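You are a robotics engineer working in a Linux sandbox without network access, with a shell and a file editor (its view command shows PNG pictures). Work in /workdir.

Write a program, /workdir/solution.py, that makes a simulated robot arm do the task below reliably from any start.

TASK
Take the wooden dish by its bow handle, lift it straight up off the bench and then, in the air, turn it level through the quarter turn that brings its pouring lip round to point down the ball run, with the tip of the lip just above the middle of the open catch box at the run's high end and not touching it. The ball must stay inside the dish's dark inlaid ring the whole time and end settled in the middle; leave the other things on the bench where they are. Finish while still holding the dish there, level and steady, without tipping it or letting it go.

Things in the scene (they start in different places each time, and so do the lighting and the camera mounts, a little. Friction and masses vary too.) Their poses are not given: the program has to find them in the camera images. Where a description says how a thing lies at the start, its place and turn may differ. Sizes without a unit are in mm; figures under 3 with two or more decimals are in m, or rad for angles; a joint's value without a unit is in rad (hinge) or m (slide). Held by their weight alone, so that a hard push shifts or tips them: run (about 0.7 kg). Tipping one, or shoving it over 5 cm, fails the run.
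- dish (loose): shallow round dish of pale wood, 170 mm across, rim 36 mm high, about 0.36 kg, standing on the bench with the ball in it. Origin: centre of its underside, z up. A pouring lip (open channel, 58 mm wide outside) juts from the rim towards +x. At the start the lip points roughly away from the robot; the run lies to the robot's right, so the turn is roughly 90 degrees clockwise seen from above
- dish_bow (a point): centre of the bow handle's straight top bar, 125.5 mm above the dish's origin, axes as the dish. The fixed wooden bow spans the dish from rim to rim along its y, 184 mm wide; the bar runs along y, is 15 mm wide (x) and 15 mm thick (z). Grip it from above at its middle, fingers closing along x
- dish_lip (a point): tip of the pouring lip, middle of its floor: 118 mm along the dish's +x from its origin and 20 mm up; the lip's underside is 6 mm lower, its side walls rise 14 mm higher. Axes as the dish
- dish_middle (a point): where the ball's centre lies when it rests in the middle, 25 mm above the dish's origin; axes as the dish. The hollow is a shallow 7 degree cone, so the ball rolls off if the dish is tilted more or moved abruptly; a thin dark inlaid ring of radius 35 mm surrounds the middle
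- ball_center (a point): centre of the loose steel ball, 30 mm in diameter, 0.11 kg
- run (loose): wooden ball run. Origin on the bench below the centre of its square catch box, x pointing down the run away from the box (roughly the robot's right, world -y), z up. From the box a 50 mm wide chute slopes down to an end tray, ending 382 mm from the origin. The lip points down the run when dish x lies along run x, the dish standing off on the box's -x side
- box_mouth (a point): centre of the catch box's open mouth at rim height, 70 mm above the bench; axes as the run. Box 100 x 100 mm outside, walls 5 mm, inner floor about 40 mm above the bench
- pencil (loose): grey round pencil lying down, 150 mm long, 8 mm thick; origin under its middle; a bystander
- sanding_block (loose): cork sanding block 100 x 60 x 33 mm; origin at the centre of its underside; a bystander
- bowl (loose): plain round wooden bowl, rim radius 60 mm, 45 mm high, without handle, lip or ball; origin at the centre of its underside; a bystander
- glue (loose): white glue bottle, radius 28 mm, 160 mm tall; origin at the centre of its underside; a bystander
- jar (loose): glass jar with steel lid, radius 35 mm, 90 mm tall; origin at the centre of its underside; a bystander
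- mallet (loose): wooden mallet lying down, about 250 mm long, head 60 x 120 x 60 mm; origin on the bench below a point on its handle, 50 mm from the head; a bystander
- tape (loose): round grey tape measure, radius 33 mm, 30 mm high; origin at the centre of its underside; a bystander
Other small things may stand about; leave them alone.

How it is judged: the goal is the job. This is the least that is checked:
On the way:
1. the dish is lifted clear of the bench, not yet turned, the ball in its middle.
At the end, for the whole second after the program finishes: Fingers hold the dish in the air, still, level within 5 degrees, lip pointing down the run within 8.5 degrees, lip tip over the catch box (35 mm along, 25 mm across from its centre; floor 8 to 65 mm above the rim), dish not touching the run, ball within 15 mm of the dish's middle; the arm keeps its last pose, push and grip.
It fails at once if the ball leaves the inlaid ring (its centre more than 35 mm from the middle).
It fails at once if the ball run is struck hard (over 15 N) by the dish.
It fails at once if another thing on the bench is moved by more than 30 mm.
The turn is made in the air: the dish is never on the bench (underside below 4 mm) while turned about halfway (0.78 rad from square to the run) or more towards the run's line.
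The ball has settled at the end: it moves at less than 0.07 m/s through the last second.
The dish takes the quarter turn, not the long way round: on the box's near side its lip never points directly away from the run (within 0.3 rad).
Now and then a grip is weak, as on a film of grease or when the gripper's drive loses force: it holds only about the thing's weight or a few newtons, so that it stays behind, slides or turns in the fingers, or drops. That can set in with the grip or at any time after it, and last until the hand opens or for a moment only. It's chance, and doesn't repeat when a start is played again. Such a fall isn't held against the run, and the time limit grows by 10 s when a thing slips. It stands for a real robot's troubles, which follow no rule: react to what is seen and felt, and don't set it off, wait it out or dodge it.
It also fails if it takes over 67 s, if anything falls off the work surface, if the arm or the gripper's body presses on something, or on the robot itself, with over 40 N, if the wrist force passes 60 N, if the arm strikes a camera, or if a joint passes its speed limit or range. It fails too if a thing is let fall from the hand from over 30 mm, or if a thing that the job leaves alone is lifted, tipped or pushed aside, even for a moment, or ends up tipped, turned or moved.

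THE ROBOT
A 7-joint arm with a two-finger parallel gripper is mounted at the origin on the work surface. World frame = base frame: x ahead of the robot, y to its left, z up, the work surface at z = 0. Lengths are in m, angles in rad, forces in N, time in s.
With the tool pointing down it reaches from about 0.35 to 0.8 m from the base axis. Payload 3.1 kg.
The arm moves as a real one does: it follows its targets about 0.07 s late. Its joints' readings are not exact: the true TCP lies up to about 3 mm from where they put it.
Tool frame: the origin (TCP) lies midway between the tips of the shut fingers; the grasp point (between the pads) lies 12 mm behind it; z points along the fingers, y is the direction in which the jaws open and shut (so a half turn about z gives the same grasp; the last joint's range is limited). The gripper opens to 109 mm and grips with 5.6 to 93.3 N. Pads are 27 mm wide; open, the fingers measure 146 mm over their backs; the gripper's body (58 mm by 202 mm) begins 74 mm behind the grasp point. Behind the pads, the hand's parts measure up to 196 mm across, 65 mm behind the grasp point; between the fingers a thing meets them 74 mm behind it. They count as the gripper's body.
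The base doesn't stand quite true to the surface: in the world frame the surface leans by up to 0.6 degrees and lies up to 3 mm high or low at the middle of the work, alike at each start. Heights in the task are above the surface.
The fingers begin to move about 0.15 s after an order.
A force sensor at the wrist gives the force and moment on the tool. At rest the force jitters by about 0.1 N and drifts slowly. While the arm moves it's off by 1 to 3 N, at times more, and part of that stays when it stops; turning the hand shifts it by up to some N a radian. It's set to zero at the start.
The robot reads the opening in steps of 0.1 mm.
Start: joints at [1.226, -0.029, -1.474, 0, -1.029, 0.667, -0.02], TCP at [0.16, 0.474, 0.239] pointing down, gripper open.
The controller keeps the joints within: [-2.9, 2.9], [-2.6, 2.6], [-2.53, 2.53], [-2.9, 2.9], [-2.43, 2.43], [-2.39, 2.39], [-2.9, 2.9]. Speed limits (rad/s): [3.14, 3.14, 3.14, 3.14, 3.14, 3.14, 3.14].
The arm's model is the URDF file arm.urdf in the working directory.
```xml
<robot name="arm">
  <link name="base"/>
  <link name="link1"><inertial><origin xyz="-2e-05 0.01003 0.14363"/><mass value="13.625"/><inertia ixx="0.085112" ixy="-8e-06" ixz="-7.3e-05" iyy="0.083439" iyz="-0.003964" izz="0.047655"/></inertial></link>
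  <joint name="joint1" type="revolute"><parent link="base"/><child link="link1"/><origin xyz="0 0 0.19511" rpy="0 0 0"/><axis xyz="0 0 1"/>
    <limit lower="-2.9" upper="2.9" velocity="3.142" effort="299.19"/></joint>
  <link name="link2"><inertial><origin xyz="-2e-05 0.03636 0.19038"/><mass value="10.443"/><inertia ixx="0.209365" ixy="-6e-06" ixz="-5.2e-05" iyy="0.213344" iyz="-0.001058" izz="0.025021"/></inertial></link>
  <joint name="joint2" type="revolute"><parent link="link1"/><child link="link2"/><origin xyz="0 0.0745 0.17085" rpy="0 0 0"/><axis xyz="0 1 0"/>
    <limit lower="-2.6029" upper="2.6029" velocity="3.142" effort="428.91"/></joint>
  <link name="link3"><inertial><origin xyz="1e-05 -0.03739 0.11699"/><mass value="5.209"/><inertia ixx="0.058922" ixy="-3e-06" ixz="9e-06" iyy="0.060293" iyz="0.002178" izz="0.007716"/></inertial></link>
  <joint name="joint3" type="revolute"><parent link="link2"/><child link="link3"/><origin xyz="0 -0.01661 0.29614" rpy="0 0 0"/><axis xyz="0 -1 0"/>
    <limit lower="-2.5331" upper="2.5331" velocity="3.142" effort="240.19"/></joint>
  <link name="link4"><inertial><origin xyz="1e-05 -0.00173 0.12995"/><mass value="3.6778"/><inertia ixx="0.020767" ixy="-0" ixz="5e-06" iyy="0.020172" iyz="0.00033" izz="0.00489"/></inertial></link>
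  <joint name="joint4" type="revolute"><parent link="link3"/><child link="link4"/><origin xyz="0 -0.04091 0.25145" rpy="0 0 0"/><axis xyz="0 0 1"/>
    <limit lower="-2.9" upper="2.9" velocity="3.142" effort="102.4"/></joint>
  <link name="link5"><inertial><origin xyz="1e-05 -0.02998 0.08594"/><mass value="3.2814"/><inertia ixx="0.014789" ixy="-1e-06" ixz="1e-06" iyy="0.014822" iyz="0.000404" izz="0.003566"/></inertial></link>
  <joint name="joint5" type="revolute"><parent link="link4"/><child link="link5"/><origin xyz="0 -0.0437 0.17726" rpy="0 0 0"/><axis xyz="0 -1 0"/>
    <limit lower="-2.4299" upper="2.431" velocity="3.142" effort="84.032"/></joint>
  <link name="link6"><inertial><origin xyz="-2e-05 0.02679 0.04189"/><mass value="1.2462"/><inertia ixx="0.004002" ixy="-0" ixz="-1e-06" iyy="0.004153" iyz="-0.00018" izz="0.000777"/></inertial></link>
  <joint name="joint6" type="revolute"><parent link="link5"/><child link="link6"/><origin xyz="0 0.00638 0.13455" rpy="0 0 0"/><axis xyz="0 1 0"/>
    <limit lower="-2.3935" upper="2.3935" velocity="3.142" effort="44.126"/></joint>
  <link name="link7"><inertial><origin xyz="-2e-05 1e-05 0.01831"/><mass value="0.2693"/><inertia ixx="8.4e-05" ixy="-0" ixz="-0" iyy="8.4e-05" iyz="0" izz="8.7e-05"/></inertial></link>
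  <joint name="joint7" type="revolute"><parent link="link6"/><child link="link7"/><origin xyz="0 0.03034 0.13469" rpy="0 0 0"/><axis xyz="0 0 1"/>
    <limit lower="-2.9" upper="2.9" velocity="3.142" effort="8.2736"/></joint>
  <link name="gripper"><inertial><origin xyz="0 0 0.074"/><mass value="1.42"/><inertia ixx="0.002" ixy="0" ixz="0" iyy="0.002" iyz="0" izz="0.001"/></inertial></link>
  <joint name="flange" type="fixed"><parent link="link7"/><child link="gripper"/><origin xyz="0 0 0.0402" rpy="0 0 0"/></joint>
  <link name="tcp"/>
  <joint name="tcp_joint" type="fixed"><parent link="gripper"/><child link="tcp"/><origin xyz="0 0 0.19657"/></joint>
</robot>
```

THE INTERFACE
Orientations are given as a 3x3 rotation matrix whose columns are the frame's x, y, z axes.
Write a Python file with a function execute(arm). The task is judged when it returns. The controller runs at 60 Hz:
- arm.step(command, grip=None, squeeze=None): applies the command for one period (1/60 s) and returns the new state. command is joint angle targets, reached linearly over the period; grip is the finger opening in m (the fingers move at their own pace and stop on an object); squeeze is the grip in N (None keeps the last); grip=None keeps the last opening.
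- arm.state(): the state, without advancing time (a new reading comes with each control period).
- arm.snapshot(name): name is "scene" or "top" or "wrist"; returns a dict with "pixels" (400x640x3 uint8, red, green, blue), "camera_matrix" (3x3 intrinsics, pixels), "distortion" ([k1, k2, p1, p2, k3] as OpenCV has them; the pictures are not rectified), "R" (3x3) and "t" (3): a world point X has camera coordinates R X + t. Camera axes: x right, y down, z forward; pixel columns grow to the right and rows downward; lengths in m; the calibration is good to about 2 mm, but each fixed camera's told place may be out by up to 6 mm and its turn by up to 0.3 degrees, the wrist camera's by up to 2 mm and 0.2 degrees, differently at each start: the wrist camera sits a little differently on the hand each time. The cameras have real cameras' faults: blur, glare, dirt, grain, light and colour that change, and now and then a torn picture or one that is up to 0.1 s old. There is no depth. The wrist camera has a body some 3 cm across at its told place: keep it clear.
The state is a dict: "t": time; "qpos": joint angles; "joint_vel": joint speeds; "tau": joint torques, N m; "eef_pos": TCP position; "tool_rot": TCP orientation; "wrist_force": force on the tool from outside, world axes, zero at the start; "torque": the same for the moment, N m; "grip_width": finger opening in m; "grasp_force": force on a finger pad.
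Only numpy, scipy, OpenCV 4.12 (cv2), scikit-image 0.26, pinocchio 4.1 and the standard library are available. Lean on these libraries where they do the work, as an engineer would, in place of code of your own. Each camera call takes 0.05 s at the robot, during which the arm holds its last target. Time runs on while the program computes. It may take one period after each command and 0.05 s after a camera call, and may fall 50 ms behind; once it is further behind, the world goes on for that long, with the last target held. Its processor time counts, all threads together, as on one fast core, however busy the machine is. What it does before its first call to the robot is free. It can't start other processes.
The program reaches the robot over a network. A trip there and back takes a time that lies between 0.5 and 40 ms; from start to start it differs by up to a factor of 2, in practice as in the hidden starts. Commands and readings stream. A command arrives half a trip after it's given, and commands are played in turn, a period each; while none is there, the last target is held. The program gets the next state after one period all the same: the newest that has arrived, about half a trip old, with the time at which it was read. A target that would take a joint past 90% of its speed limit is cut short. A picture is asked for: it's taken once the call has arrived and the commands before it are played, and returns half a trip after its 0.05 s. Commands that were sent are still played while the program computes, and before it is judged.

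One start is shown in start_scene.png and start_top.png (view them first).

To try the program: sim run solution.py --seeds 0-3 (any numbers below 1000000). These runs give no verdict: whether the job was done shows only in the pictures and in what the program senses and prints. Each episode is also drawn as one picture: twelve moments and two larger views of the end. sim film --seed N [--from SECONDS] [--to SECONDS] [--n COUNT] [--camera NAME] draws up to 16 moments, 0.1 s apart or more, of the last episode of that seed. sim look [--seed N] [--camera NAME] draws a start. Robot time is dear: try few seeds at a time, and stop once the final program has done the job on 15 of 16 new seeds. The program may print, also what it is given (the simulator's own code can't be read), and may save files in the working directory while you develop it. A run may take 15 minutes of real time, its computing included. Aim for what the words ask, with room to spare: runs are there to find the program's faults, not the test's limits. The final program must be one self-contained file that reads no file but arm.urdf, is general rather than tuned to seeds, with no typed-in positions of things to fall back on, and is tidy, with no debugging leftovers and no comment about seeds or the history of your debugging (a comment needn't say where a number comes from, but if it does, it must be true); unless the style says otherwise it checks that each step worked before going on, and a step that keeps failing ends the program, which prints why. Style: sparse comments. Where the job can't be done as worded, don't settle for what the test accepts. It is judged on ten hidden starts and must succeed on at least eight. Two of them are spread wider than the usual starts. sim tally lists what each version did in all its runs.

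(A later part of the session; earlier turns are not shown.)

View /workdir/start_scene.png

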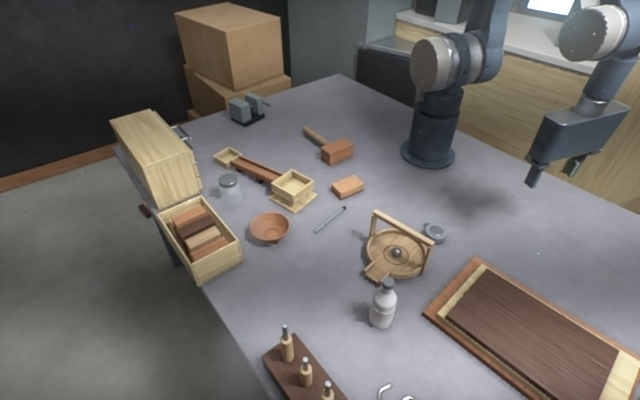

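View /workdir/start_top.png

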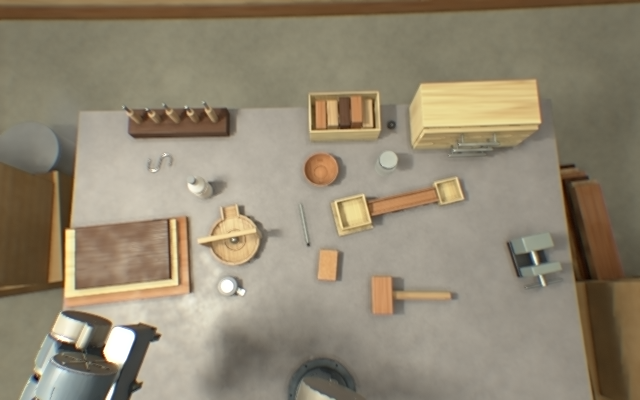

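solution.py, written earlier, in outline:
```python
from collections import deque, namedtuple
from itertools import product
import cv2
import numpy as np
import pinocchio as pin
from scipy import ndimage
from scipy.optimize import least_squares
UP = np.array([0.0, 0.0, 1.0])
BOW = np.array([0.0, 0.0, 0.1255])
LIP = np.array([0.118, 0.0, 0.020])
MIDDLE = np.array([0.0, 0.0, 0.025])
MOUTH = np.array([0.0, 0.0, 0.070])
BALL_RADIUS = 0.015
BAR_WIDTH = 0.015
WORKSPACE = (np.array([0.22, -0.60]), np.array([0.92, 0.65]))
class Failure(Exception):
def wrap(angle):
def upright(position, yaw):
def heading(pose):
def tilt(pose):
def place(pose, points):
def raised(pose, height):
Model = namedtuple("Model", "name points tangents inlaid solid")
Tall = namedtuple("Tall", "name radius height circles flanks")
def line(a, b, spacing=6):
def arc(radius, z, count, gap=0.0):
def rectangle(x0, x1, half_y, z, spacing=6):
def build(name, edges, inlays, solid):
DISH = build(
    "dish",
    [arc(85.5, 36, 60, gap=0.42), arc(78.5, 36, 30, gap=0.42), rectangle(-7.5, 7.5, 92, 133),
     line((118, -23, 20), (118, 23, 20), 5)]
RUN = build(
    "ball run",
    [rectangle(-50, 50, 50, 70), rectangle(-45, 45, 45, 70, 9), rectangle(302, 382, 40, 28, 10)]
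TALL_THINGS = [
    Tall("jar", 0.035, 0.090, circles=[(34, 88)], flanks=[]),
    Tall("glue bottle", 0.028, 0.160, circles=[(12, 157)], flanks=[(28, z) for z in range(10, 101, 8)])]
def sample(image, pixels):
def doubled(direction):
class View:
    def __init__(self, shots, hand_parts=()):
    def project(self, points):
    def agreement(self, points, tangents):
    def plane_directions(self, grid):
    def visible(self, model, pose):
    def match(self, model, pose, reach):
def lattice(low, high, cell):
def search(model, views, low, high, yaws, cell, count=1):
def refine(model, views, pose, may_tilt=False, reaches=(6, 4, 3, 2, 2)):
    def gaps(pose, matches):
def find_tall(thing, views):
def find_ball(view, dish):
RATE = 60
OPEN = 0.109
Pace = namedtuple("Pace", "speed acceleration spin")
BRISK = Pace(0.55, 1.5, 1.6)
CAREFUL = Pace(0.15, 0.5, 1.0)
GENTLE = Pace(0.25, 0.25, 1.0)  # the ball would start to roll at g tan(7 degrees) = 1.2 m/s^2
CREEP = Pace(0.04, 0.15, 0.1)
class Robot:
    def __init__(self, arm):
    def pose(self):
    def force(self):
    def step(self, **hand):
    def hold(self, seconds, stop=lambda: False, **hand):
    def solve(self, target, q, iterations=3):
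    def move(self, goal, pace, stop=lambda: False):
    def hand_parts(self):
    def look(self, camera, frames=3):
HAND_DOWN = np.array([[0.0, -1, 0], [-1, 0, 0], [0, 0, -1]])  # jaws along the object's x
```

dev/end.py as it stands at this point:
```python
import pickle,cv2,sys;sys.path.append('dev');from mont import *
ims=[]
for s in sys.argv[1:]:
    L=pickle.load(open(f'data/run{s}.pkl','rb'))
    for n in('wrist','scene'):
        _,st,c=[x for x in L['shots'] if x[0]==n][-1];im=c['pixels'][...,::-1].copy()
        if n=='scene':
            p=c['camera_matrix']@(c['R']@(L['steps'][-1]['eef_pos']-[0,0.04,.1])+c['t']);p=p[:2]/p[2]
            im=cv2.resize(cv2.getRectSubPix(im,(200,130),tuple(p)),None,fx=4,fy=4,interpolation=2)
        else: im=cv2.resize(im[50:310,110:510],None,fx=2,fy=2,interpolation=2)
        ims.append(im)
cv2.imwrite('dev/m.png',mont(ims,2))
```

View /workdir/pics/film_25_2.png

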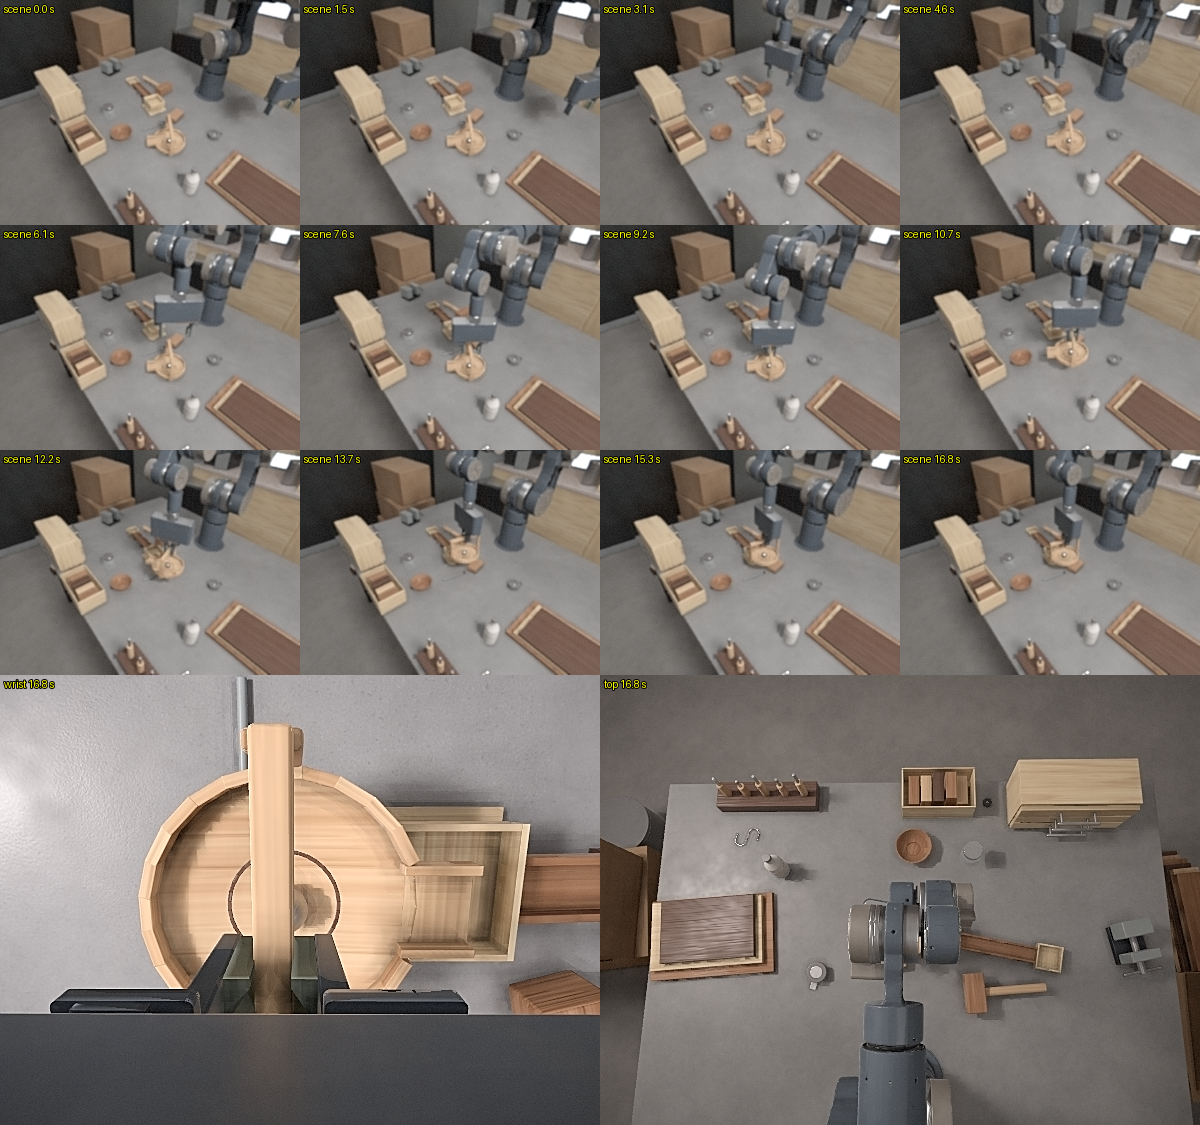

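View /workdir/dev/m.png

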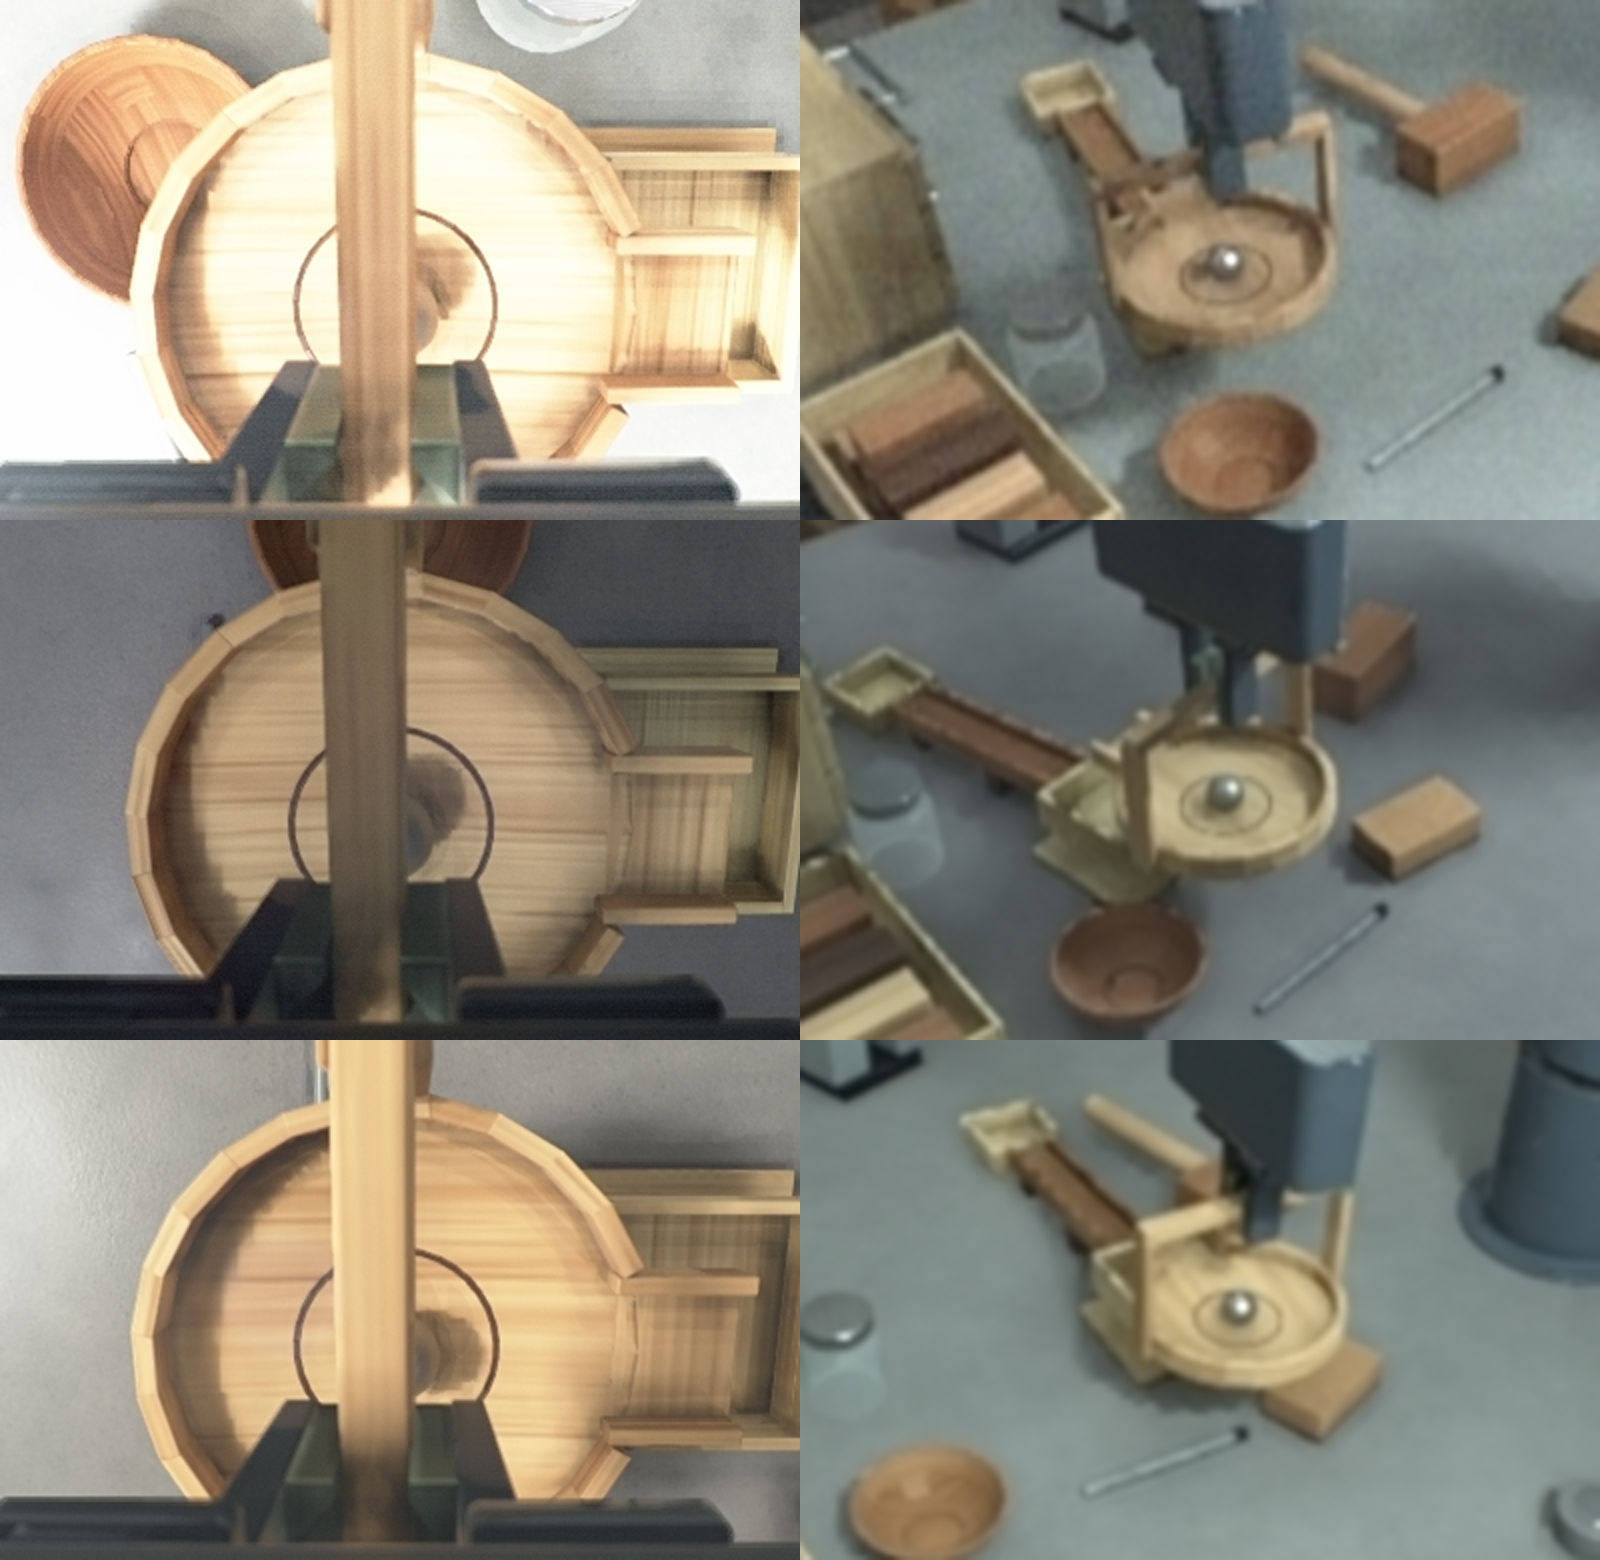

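```bash
cd /workdir; cat > dev/plot.py <<'E'
import pickle,cv2,sys,numpy as np
ims=[]
for s in sys.argv[1:]:
    S=pickle.load(open(f'data/run{s}.pkl','rb'))['steps'];g=lambda k:np.array([x[k] for x in S])
    t=g('t');im=np.full((400,1800,3),255,'u1');t0=6;X=(t-t0)/(t[-1]-t0)*1790
    for v in range(-8,9,2): cv2.line(im,(0,200-v*22),(1800,200-v*22),(220,)*3 if v else (0,0,0))
    for k in range(t0,int(t[-1])+1): cv2.putText(im,str(k),(int((k-t0)/(t[-1]-t0)*1790),395),0,.4,(0,0,0))
    F=g('wrist_force')
    for y,c in[(F[:,0],(180,180,255)),(F[:,1],(150,230,150)),(F[:,2],(255,0,0)),(g('grasp_force')/10,(0,0,255)),(g('grip_width')*200,(0,140,0)),(g('eef_pos')[:,2]*25,(0,0,0))]:
        cv2.polylines(im,[np.c_[X,200-y*22].astype('i4')],False,c)
    cv2.putText(im,s,(5,20),0,.6,(0,0,0));ims.append(im)
cv2.imwrite('dev/p.png',np.vstack(ims))
E
python3 dev/plot.py 0 1 2
```

View /workdir/dev/p.png

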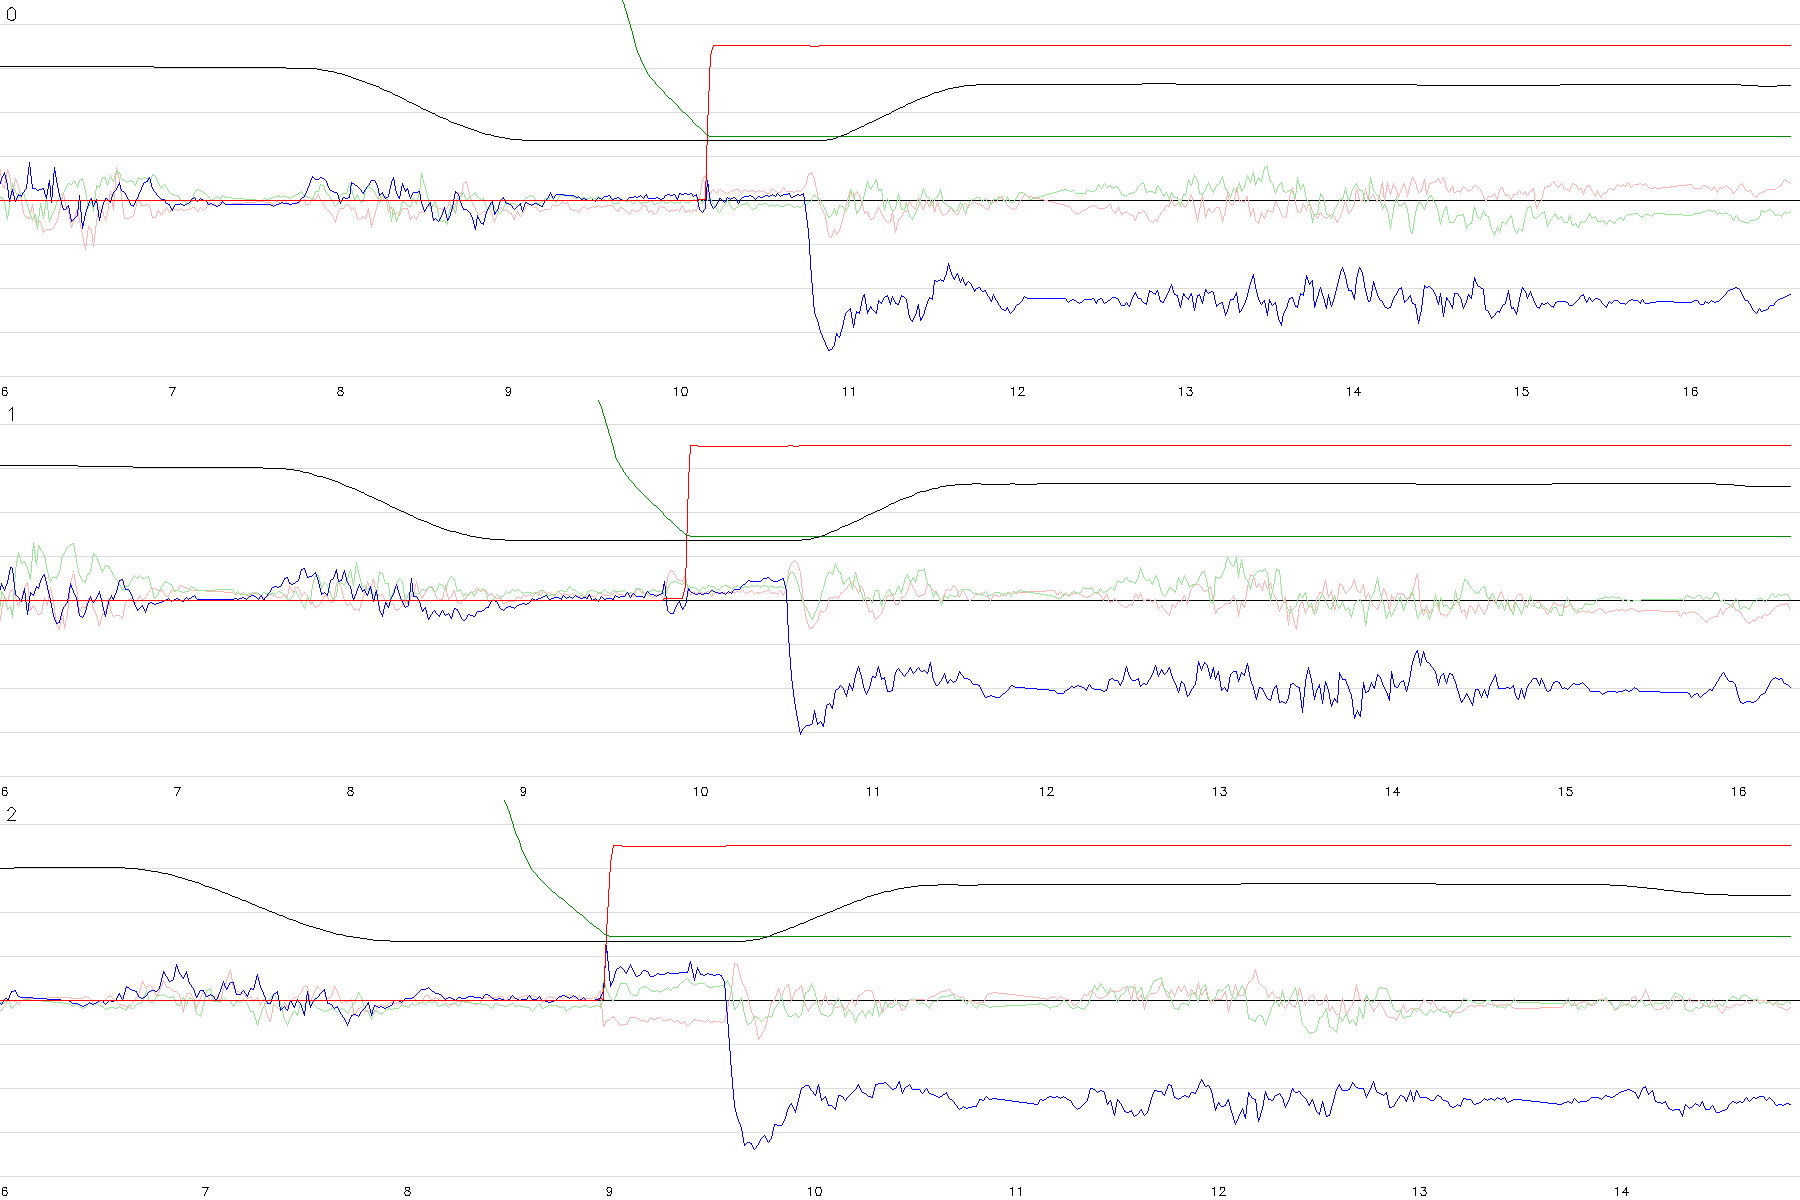

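```bash
cd /workdir; cat > dev/t.py <<'E'
import sys,pickle;sys.path.append('.')
from solution import *
np.set_printoptions(precision=3,suppress=True,linewidth=200)
for s in(2,7,19):
  d=pickle.load(open('data/start%02d.pkl'%s,'rb'));V=[View(d[n]) for n in('top','scene')]
  from scipy.optimize import differential_evolution as de
  def f(p):
    r=rectangle(p[0],p[1],p[2],p[4],10);return -sum(v.agreement(r[:,:3]+[0,p[3]/1e3,0],r[:,3:]).mean() for v in V)
  r=de(f,[(780,870),(930,1030),(100,150),(-160,-60),(50,140)],seed=1,popsize=40,tol=1e-3);print(r.x,r.fun)
class A:
    q=np.array([1.226,-0.029,-1.474,0,-1.029,0.667,-0.02]);m=pin.buildModelFromUrdf('arm.urdf');d=m.createData();v=0
    def state(s):
        pin.framesForwardKinematics(s.m,s.d,s.q);T=s.d.oMf[s.m.getFrameId('tcp')]
        return dict(qpos=s.q,eef_pos=T.translation.copy(),tool_rot=T.rotation.copy(),wrist_force=np.zeros(3))
    def step(s,q,**k): s.v=max(s.v,abs(q-s.q).max()*60);s.q=q;return s.state()
for rx,ry,dx,dy,a in product((.36,.78),(-.3,.08),(.3,.66),(0.,.38),(-.9,.9)):
    arm=A();r=Robot(arm)
    try:
        p=np.array([rx,ry-.05]);p*=min(1,.74/np.linalg.norm(p))
        r.move(upright([*p,.24],-1.57)*pin.SE3(HAND_DOWN,0*UP),BRISK)
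        for P,pc in[(upright([dx,dy,.135],a),BRISK),(upright([dx,dy,0],a),CAREFUL),(upright([dx,dy,.103],a),CAREFUL),(upright([rx,ry+.118,.103],-1.57),GENTLE)]: r.move(P*GRASP,pc)
        print(rx,ry,dx,dy,a,round(arm.v,2),r.q)
    except Failure as e: print(rx,ry,dx,dy,a,e,r.q)
E
python3 dev/t.py
```

```text
[ 852.064  987.496  117.186 -103.914   86.057] -1.467102557666908
[846.402 981.37  110.434 -96.381  91.653] -1.4748435190110345
[856.809 991.548 120.094 -91.755  96.962] -1.535576820526017
0.36 -0.3 0.3 0.0 -0.9 2.06 [-0.493 -0.315 -1.773 -0.    -1.145  0.537 -0.494]
0.36 -0.3 0.3 0.0 0.9 2.06 [-0.493 -0.315 -1.773  0.    -1.146  0.537 -0.494]
0.36 -0.3 0.3 0.38 -0.9 2.06 [-0.493 -0.312 -1.771 -0.    -1.151  0.532 -0.494]
0.36 -0.3 0.3 0.38 0.9 2.06 [-0.493 -0.312 -1.771 -0.    -1.151  0.532 -0.494]
0.36 -0.3 0.66 0.0 -0.9 2.06 [-0.493 -0.312 -1.771  0.    -1.151  0.532 -0.494]
0.36 -0.3 0.66 0.0 0.9 2.06 [-0.493 -0.312 -1.771 -0.    -1.151  0.532 -0.494]
0.36 -0.3 0.66 0.38 -0.9 2.06 [-0.493 -0.314 -1.772 -0.    -1.147  0.536 -0.494]
0.36 -0.3 0.66 0.38 0.9 2.06 [-0.493 -0.314 -1.772 -0.    -1.147  0.536 -0.494]
0.36 0.08 0.3 0.0 -0.9 1.81 [ 0.479 -0.291 -1.756  0.    -1.135  0.543  0.478]
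0.36 0.08 0.3 0.0 0.9 1.66 [ 0.479 -0.291 -1.756  0.    -1.135  0.543  0.478]
0.36 0.08 0.3 0.38 -0.9 1.52 [ 0.479 -0.289 -1.753  0.    -1.14   0.537  0.478]
0.36 0.08 0.3 0.38 0.9 1.52 [ 0.479 -0.289 -1.753  0.    -1.14   0.537  0.478]
0.36 0.08 0.66 0.0 -0.9 1.53 [ 0.479 -0.289 -1.753  0.    -1.14   0.538  0.478]
0.36 0.08 0.66 0.0 0.9 1.64 [ 0.479 -0.289 -1.753  0.    -1.14   0.538  0.478]
0.36 0.08 0.66 0.38 -0.9 1.58 [ 0.479 -0.29  -1.754  0.    -1.137  0.54   0.478]
0.36 0.08 0.66 0.38 0.9 1.52 [ 0.479 -0.291 -1.755  0.    -1.136  0.541  0.478]
0.78 -0.3 0.3 0.0 -0.9 1.52 [-0.242  1.021 -0.329  0.    -0.481  1.311 -0.243]
0.78 -0.3 0.3 0.0 0.9 1.39 [-0.242  1.021 -0.329  0.    -0.48   1.311 -0.243]
0.78 -0.3 0.3 0.38 -0.9 1.32 [-0.242  1.022 -0.326 -0.    -0.483  1.309 -0.243]
0.78 -0.3 0.3 0.38 0.9 1.32 [-0.242  1.022 -0.326 -0.    -0.483  1.309 -0.243]
0.78 -0.3 0.66 0.0 -0.9 1.32 [-0.242  1.022 -0.327  0.    -0.483  1.31  -0.243]
0.78 -0.3 0.66 0.0 0.9 1.33 [-0.242  1.022 -0.327  0.    -0.482  1.31  -0.243]
0.78 -0.3 0.66 0.38 -0.9 1.32 [-0.242  1.021 -0.329 -0.    -0.48   1.311 -0.243]
0.78 -0.3 0.66 0.38 0.9 1.32 [-0.242  1.021 -0.329 -0.    -0.48   1.311 -0.243]
0.78 0.08 0.3 0.0 -0.9 1.63 [ 0.236  1.045 -0.298  0.    -0.462  1.336  0.235]
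0.78 0.08 0.3 0.0 0.9 1.63 [ 0.236  1.045 -0.299  0.    -0.462  1.336  0.235]
0.78 0.08 0.3 0.38 -0.9 1.08 [ 0.236  1.046 -0.296  0.    -0.465  1.335  0.235]
0.78 0.08 0.3 0.38 0.9 1.07 [ 0.236  1.046 -0.296  0.    -0.464  1.335  0.235]
0.78 0.08 0.66 0.0 -0.9 1.69 [ 0.236  1.046 -0.297  0.    -0.464  1.335  0.235]
0.78 0.08 0.66 0.0 0.9 1.63 [ 0.236  1.046 -0.297  0.    -0.464  1.335  0.235]
0.78 0.08 0.66 0.38 -0.9 1.06 [ 0.236  1.045 -0.299  0.    -0.461  1.337  0.235]
0.78 0.08 0.66 0.38 0.9 1.28 [ 0.236  1.045 -0.299  0.    -0.461  1.337  0.235]
```

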